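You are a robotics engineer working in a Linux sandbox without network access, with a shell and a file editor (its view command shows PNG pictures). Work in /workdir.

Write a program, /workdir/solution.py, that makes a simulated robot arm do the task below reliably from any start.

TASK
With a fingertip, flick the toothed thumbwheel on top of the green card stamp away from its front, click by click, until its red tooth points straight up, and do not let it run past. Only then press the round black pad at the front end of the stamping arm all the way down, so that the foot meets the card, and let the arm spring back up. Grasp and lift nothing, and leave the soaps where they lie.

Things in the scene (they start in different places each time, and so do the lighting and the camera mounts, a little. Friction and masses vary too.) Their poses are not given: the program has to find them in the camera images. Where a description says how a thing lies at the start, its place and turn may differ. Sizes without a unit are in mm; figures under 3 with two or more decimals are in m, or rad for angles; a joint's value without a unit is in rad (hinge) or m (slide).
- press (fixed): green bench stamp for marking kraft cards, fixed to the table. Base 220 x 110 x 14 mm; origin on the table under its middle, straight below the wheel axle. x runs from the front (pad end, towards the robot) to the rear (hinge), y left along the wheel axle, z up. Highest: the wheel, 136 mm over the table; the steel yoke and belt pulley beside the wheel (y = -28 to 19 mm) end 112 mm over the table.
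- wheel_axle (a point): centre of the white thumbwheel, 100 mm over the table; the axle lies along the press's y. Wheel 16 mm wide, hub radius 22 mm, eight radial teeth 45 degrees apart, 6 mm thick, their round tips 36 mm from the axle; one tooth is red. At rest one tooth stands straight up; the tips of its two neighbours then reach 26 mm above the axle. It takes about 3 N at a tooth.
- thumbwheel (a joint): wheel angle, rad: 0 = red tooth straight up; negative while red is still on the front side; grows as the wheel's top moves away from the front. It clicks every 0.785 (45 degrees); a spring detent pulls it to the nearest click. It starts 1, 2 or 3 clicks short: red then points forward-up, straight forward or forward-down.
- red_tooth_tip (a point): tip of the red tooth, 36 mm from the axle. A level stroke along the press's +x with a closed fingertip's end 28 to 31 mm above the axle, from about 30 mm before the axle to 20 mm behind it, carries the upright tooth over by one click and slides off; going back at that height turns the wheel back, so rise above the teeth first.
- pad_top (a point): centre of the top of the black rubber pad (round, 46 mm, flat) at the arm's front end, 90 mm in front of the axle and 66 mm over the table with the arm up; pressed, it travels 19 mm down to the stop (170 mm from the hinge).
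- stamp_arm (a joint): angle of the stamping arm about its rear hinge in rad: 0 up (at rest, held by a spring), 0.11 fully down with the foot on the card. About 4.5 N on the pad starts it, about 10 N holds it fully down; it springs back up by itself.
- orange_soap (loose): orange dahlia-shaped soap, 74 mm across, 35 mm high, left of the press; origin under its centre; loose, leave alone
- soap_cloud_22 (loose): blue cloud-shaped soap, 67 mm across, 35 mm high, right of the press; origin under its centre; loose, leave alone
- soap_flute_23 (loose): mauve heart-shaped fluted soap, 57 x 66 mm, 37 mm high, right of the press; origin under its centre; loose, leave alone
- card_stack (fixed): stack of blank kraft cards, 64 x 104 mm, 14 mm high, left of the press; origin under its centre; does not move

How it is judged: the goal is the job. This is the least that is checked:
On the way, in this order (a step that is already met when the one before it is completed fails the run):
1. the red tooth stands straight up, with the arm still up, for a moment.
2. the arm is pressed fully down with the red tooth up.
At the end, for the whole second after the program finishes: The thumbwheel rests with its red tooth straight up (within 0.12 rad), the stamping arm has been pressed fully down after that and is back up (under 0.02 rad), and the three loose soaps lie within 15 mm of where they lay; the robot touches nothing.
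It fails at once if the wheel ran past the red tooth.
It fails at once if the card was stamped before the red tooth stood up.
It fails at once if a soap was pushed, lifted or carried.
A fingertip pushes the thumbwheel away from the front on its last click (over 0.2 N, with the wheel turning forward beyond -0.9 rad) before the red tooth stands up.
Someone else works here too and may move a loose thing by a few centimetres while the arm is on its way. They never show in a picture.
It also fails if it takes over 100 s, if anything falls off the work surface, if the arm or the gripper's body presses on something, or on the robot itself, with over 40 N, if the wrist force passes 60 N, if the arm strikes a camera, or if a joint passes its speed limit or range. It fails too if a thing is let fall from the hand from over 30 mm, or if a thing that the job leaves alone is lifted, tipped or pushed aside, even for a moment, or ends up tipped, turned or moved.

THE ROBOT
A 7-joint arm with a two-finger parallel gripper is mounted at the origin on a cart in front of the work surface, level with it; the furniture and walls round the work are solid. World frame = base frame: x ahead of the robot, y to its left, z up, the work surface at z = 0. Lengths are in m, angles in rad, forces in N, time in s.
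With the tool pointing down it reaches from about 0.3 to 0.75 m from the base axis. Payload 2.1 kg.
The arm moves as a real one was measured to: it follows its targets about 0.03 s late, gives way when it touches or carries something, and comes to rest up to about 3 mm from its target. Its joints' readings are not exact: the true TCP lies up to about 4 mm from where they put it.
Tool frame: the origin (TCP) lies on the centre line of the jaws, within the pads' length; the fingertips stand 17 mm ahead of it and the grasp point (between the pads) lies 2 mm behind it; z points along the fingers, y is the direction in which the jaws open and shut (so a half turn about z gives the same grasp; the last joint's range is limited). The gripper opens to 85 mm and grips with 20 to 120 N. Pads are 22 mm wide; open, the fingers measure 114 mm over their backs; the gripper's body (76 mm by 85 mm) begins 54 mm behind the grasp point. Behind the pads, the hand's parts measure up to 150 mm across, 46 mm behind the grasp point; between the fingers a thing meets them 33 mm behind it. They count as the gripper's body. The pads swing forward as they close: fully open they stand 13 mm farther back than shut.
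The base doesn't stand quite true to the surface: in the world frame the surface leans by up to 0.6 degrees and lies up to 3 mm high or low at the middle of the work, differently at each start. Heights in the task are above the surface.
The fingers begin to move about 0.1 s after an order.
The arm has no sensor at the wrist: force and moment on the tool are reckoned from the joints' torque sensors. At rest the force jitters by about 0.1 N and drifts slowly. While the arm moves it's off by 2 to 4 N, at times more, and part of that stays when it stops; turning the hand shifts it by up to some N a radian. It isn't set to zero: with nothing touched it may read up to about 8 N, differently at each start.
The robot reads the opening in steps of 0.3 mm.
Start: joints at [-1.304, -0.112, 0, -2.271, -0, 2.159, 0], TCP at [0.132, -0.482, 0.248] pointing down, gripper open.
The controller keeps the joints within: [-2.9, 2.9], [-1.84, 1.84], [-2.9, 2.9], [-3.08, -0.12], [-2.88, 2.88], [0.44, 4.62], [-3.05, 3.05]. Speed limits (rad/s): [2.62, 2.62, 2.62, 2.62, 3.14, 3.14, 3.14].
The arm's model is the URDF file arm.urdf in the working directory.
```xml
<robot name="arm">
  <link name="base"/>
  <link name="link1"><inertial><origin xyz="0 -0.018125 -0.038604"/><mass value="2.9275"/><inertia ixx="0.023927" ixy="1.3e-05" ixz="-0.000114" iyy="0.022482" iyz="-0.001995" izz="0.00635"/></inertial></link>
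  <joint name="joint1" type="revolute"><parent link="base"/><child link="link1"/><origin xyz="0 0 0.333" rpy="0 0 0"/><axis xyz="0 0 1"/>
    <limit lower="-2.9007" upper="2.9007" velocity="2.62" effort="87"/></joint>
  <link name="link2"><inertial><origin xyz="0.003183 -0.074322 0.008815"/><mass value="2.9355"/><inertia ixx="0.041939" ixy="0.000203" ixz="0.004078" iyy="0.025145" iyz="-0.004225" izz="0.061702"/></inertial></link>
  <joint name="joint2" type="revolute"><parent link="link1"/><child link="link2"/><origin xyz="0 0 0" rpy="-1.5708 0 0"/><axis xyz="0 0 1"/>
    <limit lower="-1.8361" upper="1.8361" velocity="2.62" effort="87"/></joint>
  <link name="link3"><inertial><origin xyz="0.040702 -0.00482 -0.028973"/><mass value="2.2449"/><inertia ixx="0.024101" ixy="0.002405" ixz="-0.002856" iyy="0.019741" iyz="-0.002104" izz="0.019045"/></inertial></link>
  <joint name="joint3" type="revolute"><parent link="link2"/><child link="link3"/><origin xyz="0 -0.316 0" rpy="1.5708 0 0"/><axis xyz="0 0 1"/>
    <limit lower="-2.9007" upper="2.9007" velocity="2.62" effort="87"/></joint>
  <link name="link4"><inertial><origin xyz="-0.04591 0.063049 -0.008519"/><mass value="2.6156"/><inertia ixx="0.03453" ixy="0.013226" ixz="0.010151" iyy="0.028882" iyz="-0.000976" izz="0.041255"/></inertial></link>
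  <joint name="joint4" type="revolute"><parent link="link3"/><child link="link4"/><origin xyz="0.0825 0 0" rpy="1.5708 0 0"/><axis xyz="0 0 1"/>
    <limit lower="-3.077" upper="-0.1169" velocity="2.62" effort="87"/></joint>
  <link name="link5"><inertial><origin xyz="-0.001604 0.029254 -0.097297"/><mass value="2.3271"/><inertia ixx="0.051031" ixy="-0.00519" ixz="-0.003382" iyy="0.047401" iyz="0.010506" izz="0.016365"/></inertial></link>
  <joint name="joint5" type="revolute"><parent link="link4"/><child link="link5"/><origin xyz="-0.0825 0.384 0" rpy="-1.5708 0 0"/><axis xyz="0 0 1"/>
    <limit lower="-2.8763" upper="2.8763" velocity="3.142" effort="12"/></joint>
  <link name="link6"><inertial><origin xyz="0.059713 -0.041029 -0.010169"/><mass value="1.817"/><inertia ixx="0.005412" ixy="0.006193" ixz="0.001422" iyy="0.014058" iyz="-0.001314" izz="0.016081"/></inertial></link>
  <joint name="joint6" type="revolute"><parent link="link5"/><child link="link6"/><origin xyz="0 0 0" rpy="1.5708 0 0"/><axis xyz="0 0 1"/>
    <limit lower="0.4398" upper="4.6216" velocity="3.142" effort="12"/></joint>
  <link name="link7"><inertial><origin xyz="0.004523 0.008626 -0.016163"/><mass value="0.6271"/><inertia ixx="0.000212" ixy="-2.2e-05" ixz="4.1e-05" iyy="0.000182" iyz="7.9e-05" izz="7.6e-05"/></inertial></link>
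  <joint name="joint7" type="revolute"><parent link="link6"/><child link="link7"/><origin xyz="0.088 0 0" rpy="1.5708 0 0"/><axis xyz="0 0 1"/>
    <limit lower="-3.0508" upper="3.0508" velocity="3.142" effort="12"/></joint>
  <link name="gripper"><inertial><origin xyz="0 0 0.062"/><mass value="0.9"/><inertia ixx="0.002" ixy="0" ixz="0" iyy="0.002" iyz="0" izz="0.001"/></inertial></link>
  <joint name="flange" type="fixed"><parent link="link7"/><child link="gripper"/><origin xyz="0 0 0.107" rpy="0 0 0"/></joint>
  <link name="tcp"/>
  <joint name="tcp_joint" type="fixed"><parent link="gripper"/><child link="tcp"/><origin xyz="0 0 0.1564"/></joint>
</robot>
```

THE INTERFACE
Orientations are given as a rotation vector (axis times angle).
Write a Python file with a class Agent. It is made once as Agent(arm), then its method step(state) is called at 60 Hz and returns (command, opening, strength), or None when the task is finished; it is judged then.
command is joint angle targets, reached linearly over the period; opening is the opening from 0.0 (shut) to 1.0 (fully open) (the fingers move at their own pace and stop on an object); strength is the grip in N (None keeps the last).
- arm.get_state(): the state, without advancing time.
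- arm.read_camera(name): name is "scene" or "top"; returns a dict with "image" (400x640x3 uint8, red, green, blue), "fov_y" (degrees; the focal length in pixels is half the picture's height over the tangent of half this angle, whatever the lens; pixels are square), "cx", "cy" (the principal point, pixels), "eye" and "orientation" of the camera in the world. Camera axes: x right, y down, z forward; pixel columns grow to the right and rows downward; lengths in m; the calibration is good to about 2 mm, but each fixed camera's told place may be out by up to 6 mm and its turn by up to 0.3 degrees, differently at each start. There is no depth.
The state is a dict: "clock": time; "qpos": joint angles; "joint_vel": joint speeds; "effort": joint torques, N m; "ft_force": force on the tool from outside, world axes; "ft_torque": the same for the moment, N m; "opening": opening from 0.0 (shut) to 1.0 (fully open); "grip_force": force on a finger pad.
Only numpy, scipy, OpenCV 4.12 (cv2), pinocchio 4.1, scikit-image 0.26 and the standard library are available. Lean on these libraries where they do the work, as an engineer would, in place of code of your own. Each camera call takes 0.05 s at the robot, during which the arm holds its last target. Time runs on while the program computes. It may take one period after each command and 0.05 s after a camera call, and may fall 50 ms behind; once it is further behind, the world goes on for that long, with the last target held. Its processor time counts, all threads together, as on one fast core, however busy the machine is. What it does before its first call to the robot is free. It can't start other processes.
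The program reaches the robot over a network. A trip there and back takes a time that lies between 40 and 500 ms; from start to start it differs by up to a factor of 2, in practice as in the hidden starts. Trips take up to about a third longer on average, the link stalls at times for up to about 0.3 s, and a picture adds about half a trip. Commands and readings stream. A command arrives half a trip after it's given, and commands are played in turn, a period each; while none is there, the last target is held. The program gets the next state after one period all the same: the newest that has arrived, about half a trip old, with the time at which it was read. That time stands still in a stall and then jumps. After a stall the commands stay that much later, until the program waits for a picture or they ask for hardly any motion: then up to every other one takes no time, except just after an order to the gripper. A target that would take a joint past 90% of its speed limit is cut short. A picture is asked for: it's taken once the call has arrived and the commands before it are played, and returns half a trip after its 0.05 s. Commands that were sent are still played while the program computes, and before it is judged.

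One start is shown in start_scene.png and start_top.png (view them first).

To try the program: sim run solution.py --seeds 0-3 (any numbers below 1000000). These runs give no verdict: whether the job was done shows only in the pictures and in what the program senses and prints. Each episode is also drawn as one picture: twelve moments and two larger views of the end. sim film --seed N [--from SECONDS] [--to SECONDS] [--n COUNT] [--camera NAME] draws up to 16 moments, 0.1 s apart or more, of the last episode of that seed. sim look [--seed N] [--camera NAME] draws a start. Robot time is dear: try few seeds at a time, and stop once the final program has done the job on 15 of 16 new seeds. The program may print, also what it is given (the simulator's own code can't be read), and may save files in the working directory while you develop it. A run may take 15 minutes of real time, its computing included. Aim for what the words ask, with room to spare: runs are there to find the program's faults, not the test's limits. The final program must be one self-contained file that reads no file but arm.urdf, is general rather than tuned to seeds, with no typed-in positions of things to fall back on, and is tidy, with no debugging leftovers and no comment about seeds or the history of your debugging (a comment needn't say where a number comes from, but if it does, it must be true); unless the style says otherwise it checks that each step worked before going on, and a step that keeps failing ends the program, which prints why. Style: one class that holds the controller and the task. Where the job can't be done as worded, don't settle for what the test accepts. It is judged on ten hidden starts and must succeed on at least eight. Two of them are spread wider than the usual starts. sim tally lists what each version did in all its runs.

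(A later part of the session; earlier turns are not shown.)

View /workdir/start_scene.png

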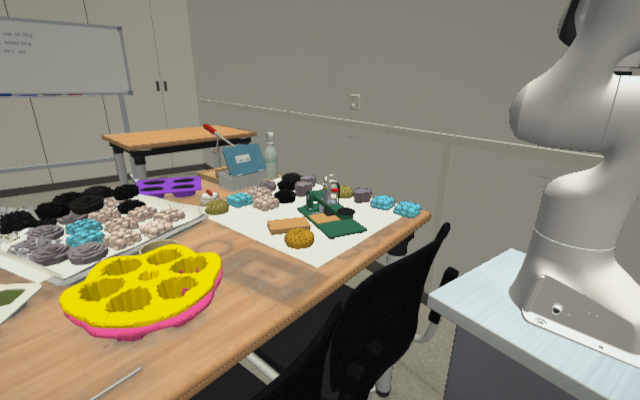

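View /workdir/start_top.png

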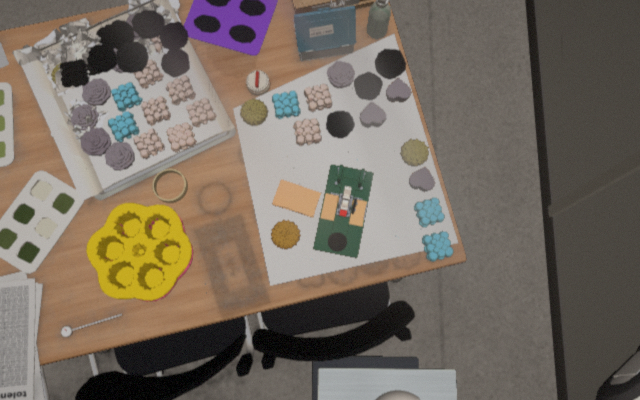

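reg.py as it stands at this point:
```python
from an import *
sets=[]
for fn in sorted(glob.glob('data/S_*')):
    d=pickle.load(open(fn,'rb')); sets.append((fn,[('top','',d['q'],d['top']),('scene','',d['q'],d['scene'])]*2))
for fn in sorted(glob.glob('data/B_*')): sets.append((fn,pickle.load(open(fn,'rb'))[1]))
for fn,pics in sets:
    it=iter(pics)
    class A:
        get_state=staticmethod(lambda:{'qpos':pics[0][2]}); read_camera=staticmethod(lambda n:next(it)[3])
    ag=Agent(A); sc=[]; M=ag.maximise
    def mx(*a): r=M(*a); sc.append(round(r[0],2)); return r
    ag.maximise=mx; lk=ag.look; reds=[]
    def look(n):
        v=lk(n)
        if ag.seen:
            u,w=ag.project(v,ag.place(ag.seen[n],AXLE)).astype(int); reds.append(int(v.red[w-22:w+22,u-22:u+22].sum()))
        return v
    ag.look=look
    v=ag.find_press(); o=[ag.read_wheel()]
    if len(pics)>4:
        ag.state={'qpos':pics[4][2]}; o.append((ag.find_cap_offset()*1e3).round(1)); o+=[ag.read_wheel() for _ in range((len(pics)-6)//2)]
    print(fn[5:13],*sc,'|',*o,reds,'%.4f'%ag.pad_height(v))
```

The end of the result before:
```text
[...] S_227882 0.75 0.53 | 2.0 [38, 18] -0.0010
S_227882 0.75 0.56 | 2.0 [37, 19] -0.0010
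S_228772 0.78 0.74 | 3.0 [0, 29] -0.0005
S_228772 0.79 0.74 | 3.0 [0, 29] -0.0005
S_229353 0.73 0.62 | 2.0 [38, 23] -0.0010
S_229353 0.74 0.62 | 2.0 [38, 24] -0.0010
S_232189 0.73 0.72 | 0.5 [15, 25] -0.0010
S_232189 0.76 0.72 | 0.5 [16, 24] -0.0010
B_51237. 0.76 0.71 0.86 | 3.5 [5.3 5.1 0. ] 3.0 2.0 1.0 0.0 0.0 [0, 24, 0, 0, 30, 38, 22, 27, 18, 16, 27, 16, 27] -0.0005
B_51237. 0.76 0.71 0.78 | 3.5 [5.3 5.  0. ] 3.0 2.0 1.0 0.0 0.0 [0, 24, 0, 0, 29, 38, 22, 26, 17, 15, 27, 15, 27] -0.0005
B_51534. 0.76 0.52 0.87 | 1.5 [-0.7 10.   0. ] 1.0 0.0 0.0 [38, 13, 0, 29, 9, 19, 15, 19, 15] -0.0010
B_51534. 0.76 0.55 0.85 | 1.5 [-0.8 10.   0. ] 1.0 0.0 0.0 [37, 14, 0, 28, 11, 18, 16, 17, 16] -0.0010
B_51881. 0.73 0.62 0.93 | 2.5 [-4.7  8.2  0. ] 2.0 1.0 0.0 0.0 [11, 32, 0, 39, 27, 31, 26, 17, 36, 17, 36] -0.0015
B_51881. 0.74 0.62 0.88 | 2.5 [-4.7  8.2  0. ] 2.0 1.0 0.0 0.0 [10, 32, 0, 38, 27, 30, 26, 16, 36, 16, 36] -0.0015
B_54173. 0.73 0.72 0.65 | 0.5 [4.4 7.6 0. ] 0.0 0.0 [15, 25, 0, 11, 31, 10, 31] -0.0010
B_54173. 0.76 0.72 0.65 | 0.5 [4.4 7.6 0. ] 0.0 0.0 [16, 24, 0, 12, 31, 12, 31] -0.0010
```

```bash
cd /workdir; for t in 0.62 0.68; do sed -i -E "s/\(0\.[0-9]+ - value\)/($t - value)/" solution.py; python3 reg.py | awk '/^B/{print} /^S/{s=s" "$2"/"$3"/"$5"/"$NF} END{print s}'; done
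```

```text
B_51237. 0.76 0.72 0.89 | 3.5 [5.4 5.  0. ] 3.0 2.0 1.0 0.0 0.0 [0, 24, 0, 0, 29, 38, 22, 26, 17, 15, 27, 15, 27] -0.0005
B_51534. 0.76 0.55 0.88 | 1.5 [-0.7  9.9  0. ] 1.0 0.0 0.0 [37, 14, 0, 28, 11, 18, 16, 17, 16] -0.0010
B_51881. 0.74 0.62 0.93 | 2.5 [-4.8  8.2  0. ] 2.0 1.0 0.0 0.0 [10, 32, 0, 38, 27, 30, 26, 16, 36, 16, 36] -0.0015
B_54173. 0.75 0.72 0.85 | 0.5 [4.5 7.6 0. ] 0.0 0.0 [16, 24, 0, 12, 31, 12, 31] -0.0010
 0.75/0.54/1.0/-0.0020 0.76/0.55/1.5/-0.0010 0.71/0.67/1.5/-0.0010 0.75/0.68/3.0/-0.0020 0.78/0.74/2.0/-0.0010 0.75/0.71/3.0/-0.0010 0.74/0.7/2.0/-0.0010 0.79/0.75/2.0/-0.0005 0.75/0.52/3.0/-0.0020 0.76/0.72/3.5/-0.0005 0.74/0.49/2.0/-0.0015 0.72/0.69/3.5/-0.0015 0.75/0.71/3.0/-0.0010 0.75/0.6/3.0/-0.0020 0.76/0.71/2.5/-0.0010 0.75/0.63/2.0/-0.0010 0.75/0.56/2.0/-0.0010 0.78/0.75/3.0/-0.0005 0.74/0.62/2.0/-0.0010 0.75/0.72/0.5/-0.0010
B_51237. 0.76 0.72 0.86 | 3.5 [5.3 5.  0. ] 3.0 2.0 1.0 0.0 0.0 [0, 24, 0, 0, 29, 38, 22, 26, 17, 15, 27, 15, 27] -0.0005
B_51534. 0.75 0.55 0.82 | 1.5 [-0.8  9.9  0. ] 1.0 0.0 0.0 [37, 14, 0, 28, 11, 18, 16, 17, 16] -0.0010
B_51881. 0.74 0.62 0.84 | 2.5 [-4.8  8.1  0. ] 2.0 1.0 0.0 0.0 [10, 32, 0, 38, 27, 30, 26, 16, 36, 16, 36] -0.0015
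B_54173. 0.75 0.72 0.86 | 0.5 [4.5 7.6 0. ] 0.0 0.0 [16, 24, 0, 12, 31, 12, 31] -0.0010
 0.75/0.54/1.0/-0.0020 0.75/0.55/1.5/-0.0010 0.71/0.67/1.5/-0.0010 0.74/0.68/3.0/-0.0015 0.78/0.74/2.0/-0.0010 0.75/0.71/3.0/-0.0010 0.74/0.7/2.0/-0.0010 0.79/0.75/2.0/-0.0005 0.75/0.52/3.0/-0.0020 0.76/0.72/3.5/-0.0005 0.74/0.49/2.0/-0.0015 0.71/0.69/3.5/-0.0015 0.74/0.7/3.0/-0.0010 0.75/0.6/3.0/-0.0020 0.76/0.71/2.5/-0.0010 0.75/0.63/2.0/-0.0010 0.75/0.56/2.0/-0.0010 0.78/0.75/3.0/-0.0005 0.74/0.61/2.0/-0.0010 0.75/0.72/0.5/-0.0010
```

```bash
cd /workdir; sed -i -E "s/\(0\.[0-9]+ - value\)/(0.64 - value)/" solution.py; cat solution.py; sim run solution.py --seeds 100-107 | grep -v printed
```

```text
"""Flick the card stamp's thumbwheel until its red tooth is up, then stamp.

The press is found by fitting its outline in the camera pictures. The top
camera's offset from the arm is measured on the dark cap of the wrist, and the
height of the wheel is felt with the fingertip. The wheel is looked at after
every stroke; if it rests balanced between two clicks, a short nudge seats it.
All positions of the hand are those of the closed fingertips' end.
"""
from itertools import product
from types import SimpleNamespace

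import cv2
import numpy as np
import pinocchio as pin
from scipy import ndimage, optimize
from scipy.spatial.transform import Rotation

RATE = 60
UP = np.array([0.0, 0.0, 1.0])
CIRCLE = np.array([[np.cos(a), np.sin(a), 0.0] for a in np.radians(range(0, 360, 15))])

# The press, in its own frame. PLATE and PAD are the parts as the cameras show them.
AXLE = np.array([0.0, 0.0, 0.100])
TOOTH_TOP = 0.136
RED_RADIUS = 0.030      # from the axle to the middle of the visible red
RED_ANGLE_GAIN = 1.055  # the visible red appears a little nearer upright than the tooth is
CLICK = np.pi / 4
PAD_X, PAD_TOP, PAD_TRAVEL = -0.090, 0.066, 0.019
PLATE = np.array(list(product((-0.108, 0.108), (-0.053, 0.053), (0.006, 0.013))))
PAD = np.vstack([0.022 * CIRCLE + [PAD_X, 0.0, z] for z in (PAD_TOP - 0.003, PAD_TOP)])

# The robot. The cap is a tilted disc on link 6, on the axis of joint 7.
FINGERTIP = np.array([0.0, 0.0, 0.017])
CAP = Rotation.from_euler("yx", [0.16, -np.pi / 2]).apply(0.0337 * CIRCLE) + [0.088, 0.073, 0.0]
IK_JOINTS = [0, 1, 3, 4, 5, 6]
GRIP = 40.0

# The motions; heights and distances are in the press's frame.
TRAVEL_HEIGHT = 0.190
CLEAR_HEIGHT = 0.160
FLICK = (-0.026, 0.021, 0.1305)     # from x, to x, height: carries the upright tooth over
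NUDGE = (-0.038, -0.012, 0.1285)    # sets a tooth upright that leans half a click forward
LOOK_SWING = -0.5       # turn about the base that clears both cameras' view
FEEL_RANGE = 0.011
FEEL_SPEED = 0.003
FEEL_FORCE = 2.5
STAMP_FORCE = 14.0
STAMP_FORCE_MAX = 24.0
TRIES = 3


class Agent:
    """Runs the task as a generator that yields once per control period."""

    def __init__(self, arm):
        self.model = pin.buildModelFromUrdf("arm.urdf")
        self.data = self.model.createData()
        self.tcp = self.model.getFrameId("tcp")
        self.link6 = self.model.getFrameId("link6")
        self.arm = arm
        self.state = arm.get_state()
        self.q = np.array(self.state["qpos"], float)
        hand = self.frame(self.q, self.tcp)
        self.target = hand.act(FINGERTIP)
        self.yaw = np.arctan2(hand.rotation[1, 0], hand.rotation[0, 0])
        self.seen = {}      # pose (x, y, z, yaw) of the press as each camera sees it
        self.press = None   # the same in the frame of the arm's joint readings
        self.sight = None   # the top camera's line of sight to the axle
        self.clicks_short = None
        self.task = self.run()

    def step(self, state):
        self.state = state
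        try:
            next(self.task)
        except StopIteration:
            return None
        return self.q.copy(), 0.0, GRIP

    # ------------------------------------------------------------------ task

    def run(self):
        try:
            yield from self.do_job()
            print("Done: the card is stamped, the red tooth is up and the arm is back up.")
        except RuntimeError as reason:
            print(f"Stopped: {reason}")
            yield from self.move(np.r_[self.target[:2], max(self.target[2], TRAVEL_HEIGHT)])
            yield from self.settle()

    def do_job(self):
        scene = self.retry(self.find_press, "the press was not found in the pictures")
        pad_at_rest = self.pad_height(scene)
        self.check_wheel()

        yield from self.align_arm()
        # The height can only be felt on an upright tooth, so the wheel is seated first.
        yield from self.turn_wheel(until=np.floor(self.clicks_short))
        yield from self.feel_wheel_height()
        yield from self.turn_wheel(until=0)
        yield from self.stamp()

        yield from self.step_aside()
        self.check_wheel()
        if self.clicks_short != 0:
            raise RuntimeError("the red tooth is no longer up after stamping")
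        if all(self.pad_height(self.look("scene")) < pad_at_rest - 0.0033 for _ in range(TRIES)):
            raise RuntimeError("the stamping arm did not spring back up")

    def align_arm(self):
        """Take the top camera's offset from the arm out of the press's position."""
        yield from self.move(self.on_press(PAD_X, TRAVEL_HEIGHT), self.press[3], speed=0.22)
        yield from self.settle()
        offset = self.retry(self.find_cap_offset, "the wrist was not found in the top picture")
        self.press[:3] -= offset

    def feel_wheel_height(self):
        """Touch the upright tooth from above, with the fingers' width across its tip."""
        yield from self.move(self.on_press(0.0, CLEAR_HEIGHT), self.press[3])
        yield from self.move(self.on_press(0.0, TOOTH_TOP + FEEL_RANGE), speed=0.02)
        yield from self.settle()
        free_error = self.height_error()
        floor = self.on_press(0.0, TOOTH_TOP - FEEL_RANGE)[2]
        forces = [self.state["ft_force"][2]] * 10
        armed_below = self.target[2] - 0.001
        while self.target[2] > floor:
            self.aim(self.target - UP * FEEL_SPEED / RATE, self.yaw)
            yield
            forces.append(self.state["ft_force"][2])
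            free = np.median(forces)
            if self.target[2] < armed_below and np.mean(forces[-5:]) > free + FEEL_FORCE:
                yield from self.settle()
                held_back = self.height_error() - free_error
                if held_back > 0.0012 and self.state["ft_force"][2] > free + FEEL_FORCE:
                    break
                armed_below = self.target[2] - 0.001
        else:
            raise RuntimeError("the fingertip did not meet the top of the wheel")
        # The top camera fixed a line of sight to the press; the touch says where on it.
        rise = self.fingertip()[2] - self.on_press(0.0, TOOTH_TOP)[2]
        self.press[:3] += rise * self.sight / self.sight[2]
        yield from self.move(self.on_press(0.0, CLEAR_HEIGHT), speed=0.03)

    def turn_wheel(self, until):
        """Stroke the wheel and look, until the red tooth is only so many clicks short."""
        misses = 0
        while self.clicks_short > until:
            before = self.clicks_short
            x_from, x_to, height = NUDGE if before % 1 else FLICK
            yield from self.stroke(x_from, x_to, height - 0.0015 * misses)
            yield from self.step_aside()
            self.check_wheel()
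            if self.clicks_short >= before:
                misses += 1
                if misses == TRIES:
                    raise RuntimeError(f"{TRIES} strokes failed to advance the wheel")

    def stroke(self, x_from, x_to, height):
        """One level stroke, with the thin side of the closed fingers between the teeth."""
        yield from self.move(self.on_press(x_from, CLEAR_HEIGHT), self.press[3] + np.pi / 2)
        yield from self.move(self.on_press(x_from, height), speed=0.025)
        yield from self.settle()
        error = self.height_error()
        if abs(error) > 0.0035:
            raise RuntimeError("the fingertip did not reach the height of the stroke")
        yield from self.move(self.on_press(x_from, height - error))
        yield from self.move(self.on_press(x_to, height - error), speed=0.024)
        yield from self.move(self.on_press(x_to, CLEAR_HEIGHT), speed=0.035)

    def stamp(self):
        """Press the pad until it stops giving way, then let it rise under the fingertip."""
        x = PAD_X - 0.003
        yield from self.move(self.on_press(x, CLEAR_HEIGHT), self.press[3])
        yield from self.move(self.on_press(x, PAD_TOP + 0.008), speed=0.06)
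        yield from self.settle()
        free = self.state["ft_force"][2]
        yield from self.move(self.on_press(x, PAD_TOP - PAD_TRAVEL - 0.004), speed=0.015)
        yield from self.settle()
        for _ in range(5):
            before = self.fingertip()[2]
            yield from self.move(self.target - 0.0025 * UP)
            yield from self.settle()
            force = self.state["ft_force"][2] - free
            stopped = before - self.fingertip()[2] < 0.001
            if (stopped and force > STAMP_FORCE) or force > STAMP_FORCE_MAX:
                break
        travel = self.on_press(x, PAD_TOP)[2] - self.fingertip()[2]
        print(f"The pad went down {travel * 1000:.1f} mm under {force:.1f} N.")
        if not stopped or force < STAMP_FORCE or travel < PAD_TRAVEL - 0.004:
            raise RuntimeError("the pad did not reach its stop")
        yield from self.move(self.on_press(x, PAD_TOP + 0.008), speed=0.025)
        yield from self.move(self.on_press(x, CLEAR_HEIGHT), speed=0.08)

    def step_aside(self):
        """Swing the arm out of the cameras' view of the press."""
        aside = Rotation.from_rotvec(LOOK_SWING * UP).apply(self.on_press(-0.05, TRAVEL_HEIGHT))
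        yield from self.move(aside, self.yaw + LOOK_SWING)

    def check_wheel(self):
        self.clicks_short = self.retry(self.read_wheel, "the red tooth was not seen clearly")
        print(f"The red tooth is {self.clicks_short:g} click(s) short of upright.")
        if self.clicks_short < 0:
            raise RuntimeError("the wheel is past the red tooth")

    @staticmethod
    def retry(measure, complaint):
        for _ in range(TRIES):
            result = measure()
            if result is not None:
                return result
        raise RuntimeError(complaint)

    # ---------------------------------------------------------------- motion

    def frame(self, q, frame_id):
        pin.framesForwardKinematics(self.model, self.data, np.asarray(q, float))
        return self.data.oMf[frame_id].copy()

    def fingertip(self):
        return self.frame(self.state["qpos"], self.tcp).act(FINGERTIP)

    def height_error(self):
        return self.fingertip()[2] - self.target[2]

    def on_press(self, x, z):
        return self.place(self.press, np.array([x, 0.0, z]))

    def aim(self, point, yaw):
        """Set the joint targets for the fingertip at point, the hand pointing down."""
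        turn = Rotation.from_euler("xz", [np.pi, yaw]).as_matrix()
        q = self.q.copy()
        for _ in range(3):
            hand = self.frame(q, self.tcp)
            error = np.r_[point - turn @ FINGERTIP - hand.translation,
                          pin.log3(turn @ hand.rotation.T)]
            jacobian = pin.computeFrameJacobian(self.model, self.data, q, self.tcp,
                                                pin.LOCAL_WORLD_ALIGNED)
            q[IK_JOINTS] += np.linalg.solve(jacobian[:, IK_JOINTS], error)
        if np.any(q < self.model.lowerPositionLimit) or np.any(q > self.model.upperPositionLimit):
            raise RuntimeError("the press is out of the arm's reach")
        self.q, self.target, self.yaw = q, point, yaw

    def move(self, point, yaw=None, speed=0.18):
        """Minimum-jerk move at the given mean speed, curving round the robot's base."""
        start, end = (np.array([np.hypot(x, y), np.arctan2(y, x), z, turn])
                      for x, y, z, turn in ((*self.target, self.yaw),
                                            (*point, self.yaw if yaw is None else yaw)))
        distance = np.linalg.norm(point - self.target)
        duration = max(0.4, distance / speed, 3.0 * np.sqrt(distance), abs(end[3] - start[3]) / 0.8)
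        for t in np.linspace(0, 1, int(duration * RATE) + 1)[1:]:
            radius, bearing, z, turn = start + (end - start) * t ** 3 * (10 - 15 * t + 6 * t * t)
            self.aim(np.array([radius * np.cos(bearing), radius * np.sin(bearing), z]), turn)
            yield

    def settle(self):
        """Hold until the link has played the commands and the readings show the arm at rest."""
        for _ in range(int(0.7 * RATE)):
            yield
        since, where = self.state["clock"], self.fingertip()
        for _ in range(3 * RATE):
            yield
            if np.linalg.norm(self.fingertip() - where) > 0.00015:
                since, where = self.state["clock"], self.fingertip()
            elif self.state["clock"] - since > 0.35:
                return

    # ---------------------------------------------------------------- vision

    def look(self, name):
        """Take a picture and make soft masks of its green, dark and red parts."""
        shot = self.arm.read_camera(name)
        image = shot["image"].astype(np.float32)
        black, white = np.percentile(image[::4, ::4].max(axis=2), [0.5, 95])
        r, g, b = cv2.split(np.maximum(image - black, 0) / (white - black))
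        value = np.maximum(np.maximum(r, g), b)
        green = np.clip((np.minimum(g - r, 2 * (g - b)) / (g + 0.15) - 0.05) / 0.2, 0, 1)
        return SimpleNamespace(
            green=green,
            dark=np.clip((0.64 - value) / 0.25, 0, 1) * (1 - green),
            red=np.clip(((r - np.maximum(g, b)) / (r + 0.15) - 0.35) / 0.15, 0, 1),
            eye=np.asarray(shot["eye"], float),
            axes=Rotation.from_rotvec(shot["orientation"]).as_matrix(),
            focal=len(value) / 2 / np.tan(np.radians(shot["fov_y"]) / 2),
            centre=np.array([shot["cx"], shot["cy"]]))

    @staticmethod
    def place(pose, points):
        return points @ pin.rpy.rpyToMatrix(0.0, 0.0, pose[3]).T + pose[:3]

    @staticmethod
    def project(view, points):
        local = (points - view.eye) @ view.axes
        return local[..., :2] / local[..., 2:] * view.focal + view.centre

    @staticmethod
    def back_project(view, pixels, z):
        rays = np.c_[(pixels - view.centre) / view.focal, np.ones(len(pixels))] @ view.axes.T
        return view.eye + rays * (z - view.eye[2]) / rays[:, 2:]

    def contrast(self, view, mask, points):
        """How well the outline of a convex body follows the edge of a mask; 1 at best."""
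        hull = cv2.convexHull(self.project(view, points).astype(np.float32))[:, 0].astype(float)
        sides = np.roll(hull, -1, axis=0) - hull
        lengths = np.linalg.norm(sides, axis=1)
        starts = np.r_[0.0, np.cumsum(lengths)]
        along = (np.arange(120) + 0.5) / 120 * starts[-1]
        side = np.searchsorted(starts, along) - 1
        tangents = sides[side] / lengths[side, None]
        edge = hull[side] + tangents * (along - starts[side])[:, None]
        outward = tangents[:, ::-1] * [1, -1]
        inside, outside = (ndimage.map_coordinates(mask, pixels.T[::-1], order=1).mean()
                           for pixels in (edge - outward, edge + outward))
        return inside - outside

    def press_contrast(self, view, pose):
        return (2 * self.contrast(view, view.green, self.place(pose, PLATE))
                + self.contrast(view, view.dark, self.place(pose, PAD))) / 3

    @staticmethod
    def maximise(score, guesses, steps):
        """Refine the best of the guesses; returns the score and its argument."""
        guess = np.asarray(max(guesses, key=score), float)
        simplex = np.vstack([np.zeros(len(guess)), np.eye(len(guess))])
        fit = optimize.minimize(lambda v: -score(guess + v * steps), simplex[0],
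                                method="Nelder-Mead",
                                options={"initial_simplex": simplex, "xatol": 0.03, "fatol": 1e-3})
        return -fit.fun, guess + fit.x * steps

    def find_press(self):
        """Fit the press's pose in both cameras; returns the scene camera's view, or None."""
        top, scene = self.look("top"), self.look("scene")
        mask = cv2.morphologyEx((top.green > 0.6).astype(np.uint8), cv2.MORPH_OPEN, np.ones((3, 3)))
        mask = cv2.morphologyEx(mask, cv2.MORPH_CLOSE, np.ones((35, 35)))   # bridges the card
        fits = []
        for contour in cv2.findContours(mask, cv2.RETR_EXTERNAL, cv2.CHAIN_APPROX_NONE)[0]:
            if cv2.contourArea(contour) < 1200:
                continue
            rim = self.back_project(top, contour[:, 0], PLATE[:, 2].max())
            (x, y), size, angle = cv2.minAreaRect(rim[:, :2].astype(np.float32))
            yaw = np.radians(angle) + (np.pi / 2 if size[1] > size[0] else 0.0)
            yaw = (yaw + np.pi / 2) % np.pi - np.pi / 2     # the front is towards the robot
            guesses = product(x + np.linspace(-0.008, 0.008, 5), y + np.linspace(-0.008, 0.008, 5),
                              yaw + np.linspace(-0.04, 0.04, 3))
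            fits.append(self.maximise(lambda v: self.press_contrast(top, np.insert(v, 2, 0.0)),
                                      guesses, np.array([0.003, 0.003, 0.02])))
        top_score, found = max(fits, key=lambda fit: fit[0], default=(0.0, None))
        if top_score < 0.4:
            return None
        pose = np.insert(found, 2, 0.0)

        def shifted(shift):
            return pose + np.r_[scene.axes[:, :2] @ shift, 0.0]

        scene_score, shift = self.maximise(lambda v: self.press_contrast(scene, shifted(v)),
                                           product(np.linspace(-0.03, 0.03, 21), repeat=2), 0.002)
        if scene_score < 0.25:
            return None
        self.seen = {"top": pose, "scene": shifted(shift)}
        self.press = pose.copy()
        self.sight = self.place(pose, AXLE) - top.eye
        return scene

    def find_cap_offset(self):
        """Where the top camera sees the wrist's cap, less where the joints put it; or None."""
        top = self.look("top")
        link = self.frame(self.state["qpos"], self.link6)
        cap = CAP @ link.rotation.T + link.translation
        score, shift = self.maximise(lambda v: self.contrast(top, top.dark, cap + np.r_[v, 0.0]),
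                                     product(np.linspace(-0.02, 0.02, 17), repeat=2), 0.002)
        return np.r_[shift, 0.0] if score > 0.45 else None

    def read_wheel(self):
        """Clicks that the red tooth is short of upright, to the nearest half; or None."""
        angles = np.radians(np.arange(-180, 101))
        track = AXLE + RED_RADIUS * np.c_[np.sin(angles), 0 * angles, np.cos(angles)]
        misfits = []
        for name, pose in self.seen.items():
            view = self.look(name)
            pixels = self.project(view, self.place(pose, track))
            near = np.zeros(view.red.shape, np.uint8)
            cv2.polylines(near, [np.round(pixels).astype(np.int32)], False, 1, 13)
            red = view.red * near
            if red.sum() > 4:
                misfits.append(np.sum((pixels - ndimage.center_of_mass(red)[::-1]) ** 2, axis=1))
        if not misfits:
            return None
        misfit = np.mean(misfits, axis=0)
        clicks = -RED_ANGLE_GAIN * angles[np.argmin(misfit)] / CLICK
        return round(2 * clicks) / 2 if misfit.min() < 3.0 ** 2 else None

    def pad_height(self, scene):
        """Height of the pad in the scene camera, relative to the model with the arm up."""
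        pad = self.place(self.seen["scene"], PAD)
        return max(np.arange(-PAD_TRAVEL - 0.004, 0.005, 0.0005),
                   key=lambda dz: self.contrast(scene, scene.dark, pad + dz * UP))
seed 100: ran (51.25 s, 0.19 s of it while the program computed)
  peaks (forces smoothed over 0.04 s; joint_speed as a share of its limit): {'wrist_N': 18.43, 'joint_speed': 0.62}
    The red tooth is 2 click(s) short of upright.
    The red tooth is 1 click(s) short of upright.
    The red tooth is 0 click(s) short of upright.
    The pad went down 18.8 mm under 18.3 N.
    The red tooth is 0 click(s) short of upright.
    Done: the card is stamped, the red tooth is up and the arm is back up.
seed 101: ran (55.19 s, 0.23 s of it while the program computed)
  peaks (forces smoothed over 0.04 s; joint_speed as a share of its limit): {'wrist_N': 16.64, 'joint_speed': 0.63}
    The red tooth is 2 click(s) short of upright.
    The red tooth is 1 click(s) short of upright.
    The red tooth is 0 click(s) short of upright.
    The pad went down 19.7 mm under 14.9 N.
    The red tooth is 0 click(s) short of upright.
    Done: the card is stamped, the red tooth is up and the arm is back up.
seed 102: ran (42.37 s, 0.18 s of it while the program computed)
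  peaks (forces smoothed over 0.04 s; joint_speed as a share of its limit): {'wrist_N': 14.76, 'joint_speed': 0.55}
    The red tooth is 1 click(s) short of upright.
    The red tooth is 0 click(s) short of upright.
    The pad went down 18.8 mm under 14.2 N.
    The red tooth is 0 click(s) short of upright.
    Done: the card is stamped, the red tooth is up and the arm is back up.
seed 103: ran (55.47 s, 0.17 s of it while the program computed)
  peaks (forces smoothed over 0.04 s; joint_speed as a share of its limit): {'wrist_N': 19.23, 'joint_speed': 0.66}
    The red tooth is 2 click(s) short of upright.
    The red tooth is 1 click(s) short of upright.
    The red tooth is 0 click(s) short of upright.
    The pad went down 19.3 mm under 18.5 N.
    The red tooth is 0 click(s) short of upright.
    Done: the card is stamped, the red tooth is up and the arm is back up.
seed 104: ran (42.49 s, 0.19 s of it while the program computed)
  peaks (forces smoothed over 0.04 s; joint_speed as a share of its limit): {'wrist_N': 16.89, 'joint_speed': 0.62}
    The red tooth is 1 click(s) short of upright.
    The red tooth is 0 click(s) short of upright.
    The pad went down 18.9 mm under 15.1 N.
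    The red tooth is 0 click(s) short of upright.
    Done: the card is stamped, the red tooth is up and the arm is back up.
seed 105: ran (62.97 s, 0.09 s of it while the program computed)
  peaks (forces smoothed over 0.04 s; joint_speed as a share of its limit): {'wrist_N': 17.46, 'joint_speed': 0.61}
    The red tooth is 3 click(s) short of upright.
    The red tooth is 2 click(s) short of upright.
    The red tooth is 1 click(s) short of upright.
    The red tooth is 0 click(s) short of upright.
    The pad went down 18.7 mm under 16.5 N.
    The red tooth is 0 click(s) short of upright.
    Done: the card is stamped, the red tooth is up and the arm is back up.
seed 106: ran (42.36 s, 0.17 s of it while the program computed)
  peaks (forces smoothed over 0.04 s; joint_speed as a share of its limit): {'wrist_N': 17.15, 'joint_speed': 0.66}
    The red tooth is 1 click(s) short of upright.
    The red tooth is 0 click(s) short of upright.
    The pad went down 19.5 mm under 15.2 N.
    The red tooth is 0 click(s) short of upright.
    Done: the card is stamped, the red tooth is up and the arm is back up.
seed 107: ran (60.92 s, 0.13 s of it while the program computed)
  peaks (forces smoothed over 0.04 s; joint_speed as a share of its limit): {'wrist_N': 18.28, 'joint_speed': 0.67}
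    The red tooth is 3 click(s) short of upright.
    The red tooth is 2 click(s) short of upright.
    The red tooth is 1 click(s) short of upright.
    The red tooth is 0 click(s) short of upright.
    The pad went down 18.8 mm under 16.2 N.
    The red tooth is 0 click(s) short of upright.
    Done: the card is stamped, the red tooth is up and the arm is back up.
seed 100 drawn, picture: /workdir/pics/film_43_100.png
seed 101 drawn, picture: /workdir/pics/film_43_101.png
seed 102 drawn, picture: /workdir/pics/film_43_102.png
seed 103 drawn, picture: /workdir/pics/film_43_103.png
seed 104 drawn, picture: /workdir/pics/film_43_104.png
seed 105 drawn, picture: /workdir/pics/film_43_105.png
seed 106 drawn, picture: /workdir/pics/film_43_106.png
seed 107 drawn, picture: /workdir/pics/film_43_107.png
8 run
```

```bash
cd /workdir; sim run solution.py --seeds 108-115 | grep -v -e printed -e drawn | sed 's/The red tooth is //; s/ click(s) short of upright.//; s/peaks.*: {/{/' | tr -s ' \n' ' ' | sed 's/seed/\nseed/g'; echo; sim film --seed 104 --from 28 --to 38 --n 6 --camera scene; sim tally; ls pics
```

```text

seed 108: ran (53.02 s, 0.21 s of it while the program computed) {'wrist_N': 21.0, 'joint_speed': 0.64} 2 1 0 The pad went down 20.3 mm under 19.5 N. 0 Done: the card is stamped, the red tooth is up and the arm is back up. 
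seed 109: ran (51.42 s, 0.25 s of it while the program computed) {'wrist_N': 18.15, 'joint_speed': 0.66} 1.5 1 0 The pad went down 19.4 mm under 17.4 N. 0 Done: the card is stamped, the red tooth is up and the arm is back up. 
seed 110: ran (61.5 s, 0.22 s of it while the program computed) {'wrist_N': 16.8, 'joint_speed': 0.67} 3 2 1 0 The pad went down 20.0 mm under 16.7 N. 0 Done: the card is stamped, the red tooth is up and the arm is back up. 
seed 111: ran (59.48 s, 0.21 s of it while the program computed) {'wrist_N': 17.42, 'joint_speed': 0.63} 3 2 1 0 The pad went down 19.1 mm under 17.0 N. 0 Done: the card is stamped, the red tooth is up and the arm is back up. 
seed 112: ran (43.25 s, 0.12 s of it while the program computed) {'wrist_N': 15.64, 'joint_speed': 0.65} 1 0 The pad went down 19.3 mm under 14.0 N. 0 Done: the card is stamped, the red tooth is up and the arm is back up. 
seed 113: ran (61.28 s, 0.18 s of it while the program computed) {'wrist_N': 17.1, 'joint_speed': 0.62} 2.5 2 1 0 The pad went down 19.0 mm under 16.2 N. 0 Done: the card is stamped, the red tooth is up and the arm is back up. 
seed 114: ran (52.73 s, 0.13 s of it while the program computed) {'wrist_N': 17.16, 'joint_speed': 0.64} 2 1 0 The pad went down 19.5 mm under 14.8 N. 0 Done: the card is stamped, the red tooth is up and the arm is back up. 
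seed 115: ran (55.26 s, 0.21 s of it while the program computed) {'wrist_N': 18.67, 'joint_speed': 0.63} 2 1 0 The pad went down 18.8 mm under 15.9 N. 0 Done: the card is stamped, the red tooth is up and the arm is back up. 8 run 
picture: /workdir/pics/part_1_104.png
version 1, cap.py: 4 runs, on seeds 0-3; peak wrist force 0 N, highest fall 0 mm, largest shift of a thing to be left alone 0 mm
version 2, exp.py: 2 runs, on seeds 0-1; peak wrist force 11 N, highest fall 0 mm, largest shift of a thing to be left alone 0 mm
version 3, exp2.py: 1 runs, on seeds 1; peak wrist force 9 N, highest fall 0 mm, largest shift of a thing to be left alone 0 mm
version 4, dev.py: 3 runs, on seeds 0-2; peak wrist force 18 N, highest fall 0 mm, largest shift of a thing to be left alone 0 mm
version 5, cap2.py: 20 runs, on seeds 3-22; peak wrist force 0 N, highest fall 0 mm, largest shift of a thing to be left alone 0 mm
version 6, exp3.py: 1 runs, on seeds 7; peak wrist force 14 N, highest fall 0 mm, largest shift of a thing to be left alone 0 mm
version 7, dev.py: 4 runs, on seeds 1,9,14,21; peak wrist force 21 N, highest fall 0 mm, largest shift of a thing to be left alone 0 mm
version 8, solution.py as it stands: 16 runs, on seeds 100-115; peak wrist force 21 N, highest fall 0 mm, largest shift of a thing to be left alone 0 mm
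film_10_0.png
film_10_1.png
film_10_2.png
film_31_7.png
film_35_1.png
film_35_14.png
film_35_21.png
film_35_9.png
film_43_100.png
film_43_101.png
film_43_102.png
film_43_103.png
film_43_104.png
film_43_105.png
film_43_106.png
film_43_107.png
film_51_108.png
film_51_109.png
film_51_110.png
film_51_111.png
film_51_112.png
film_51_113.png
film_51_114.png
film_51_115.png
film_6_0.png
film_6_1.png
film_7_1.png
look_1.png
part_0_1.png
part_1_104.png
```

```bash
cd /workdir; cat > ends.py <<'E'
import cv2,glob,numpy as np
o=[]
for fn in sorted(glob.glob('pics/film_*_1[01][0-9].png'),key=lambda s:s[-7:]):
    im=cv2.imread(fn); c=cv2.resize(im[840:1010,770:990],(484,374),interpolation=cv2.INTER_CUBIC); c=(255*(c/255)**.7).astype(np.uint8); cv2.putText(c,fn[-7:-4],(5,25),0,.8,(0,255,255),2); o.append(c)
cv2.imwrite('a.png',np.vstack([np.hstack(o[i:i+4]) for i in range(0,16,4)]))
E
python3 ends.py
```

View /workdir/a.png

View /workdir/pics/part_1_104.png

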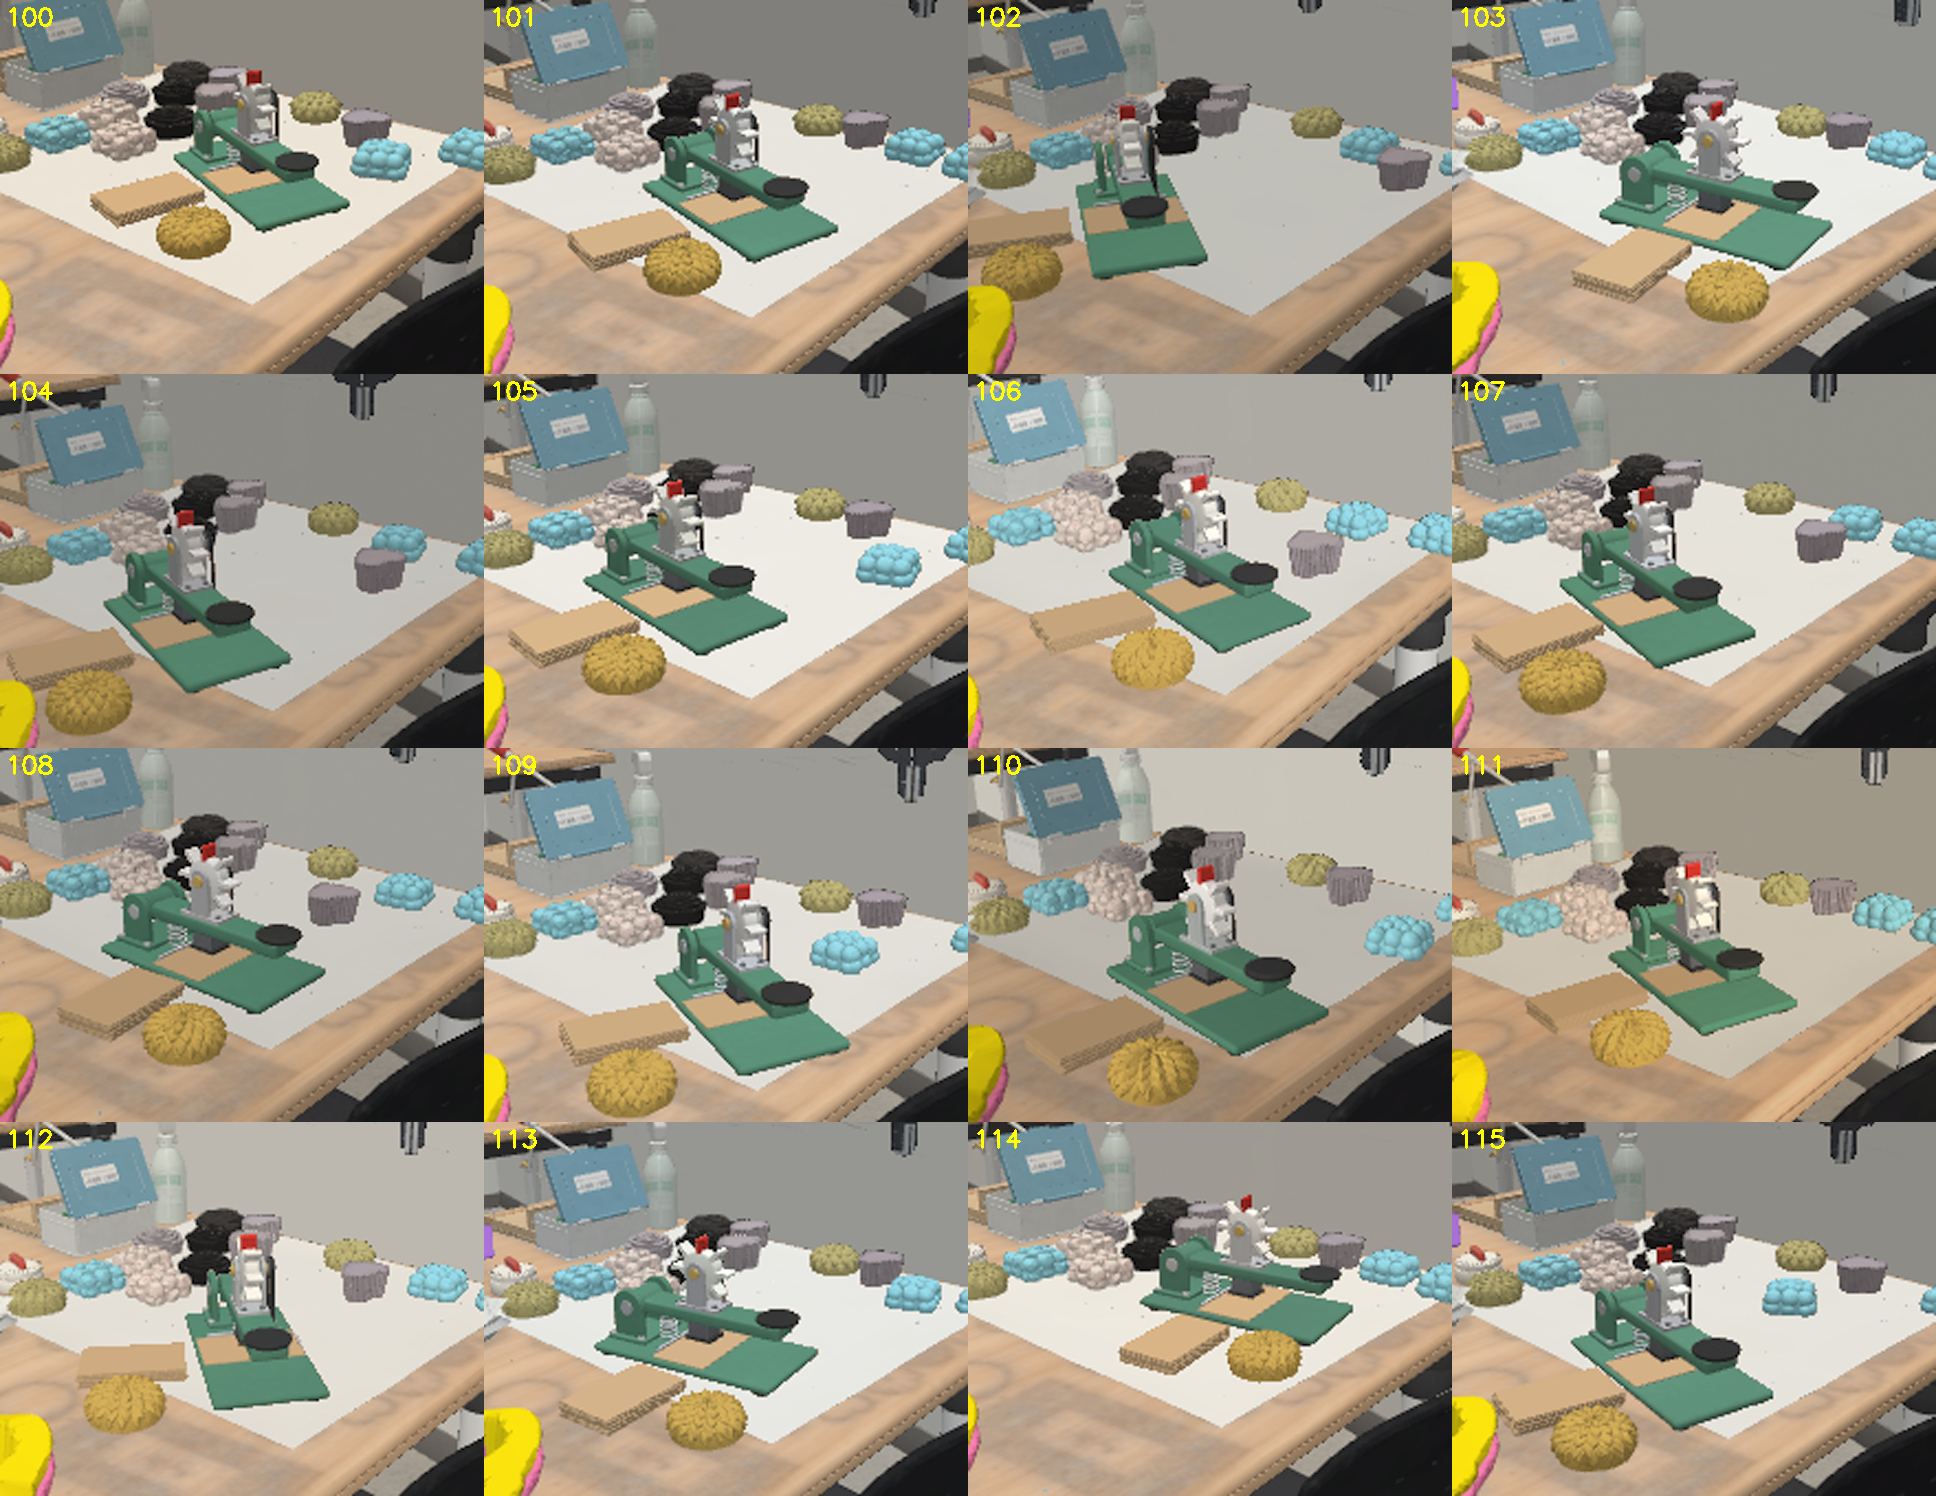

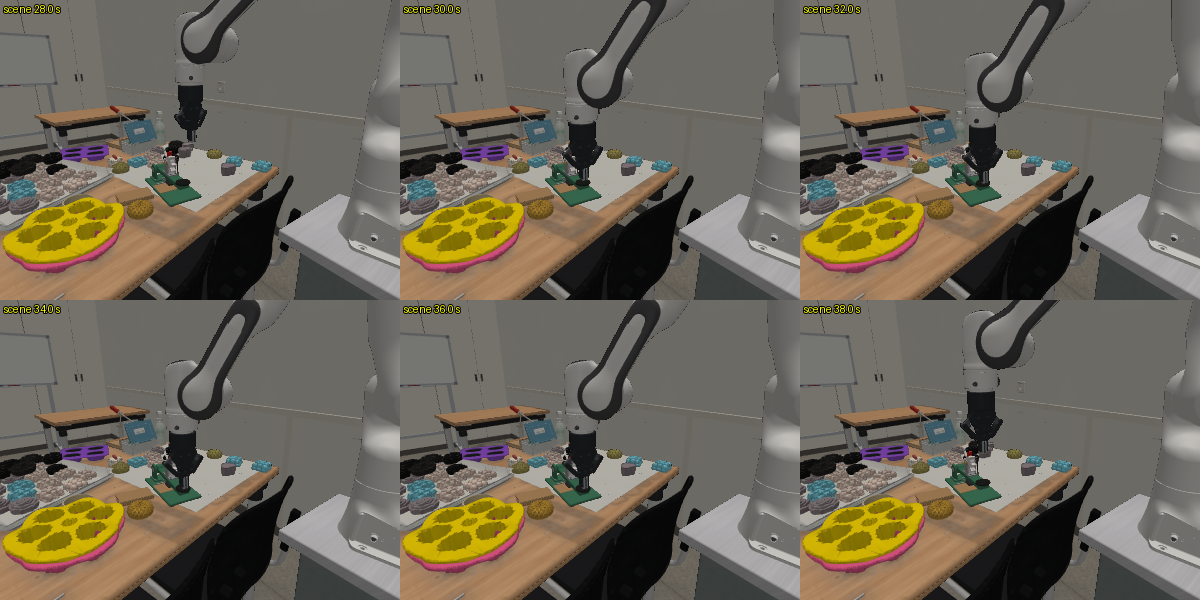

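```bash
cd /workdir; mkdir -p scratch; for f in *.py *.txt a.png b.png data; do [ "$f" != solution.py ] && mv "$f" scratch/; done; rm -rf __pycache__; ls; sim tally | tail -1
```

```text
arm.urdf
pics
scratch
solution.py
start_scene.png
start_top.png
version 8, solution.py as it stands: 16 runs, on seeds 100-115; peak wrist force 21 N, highest fall 0 mm, largest shift of a thing to be left alone 0 mm
```

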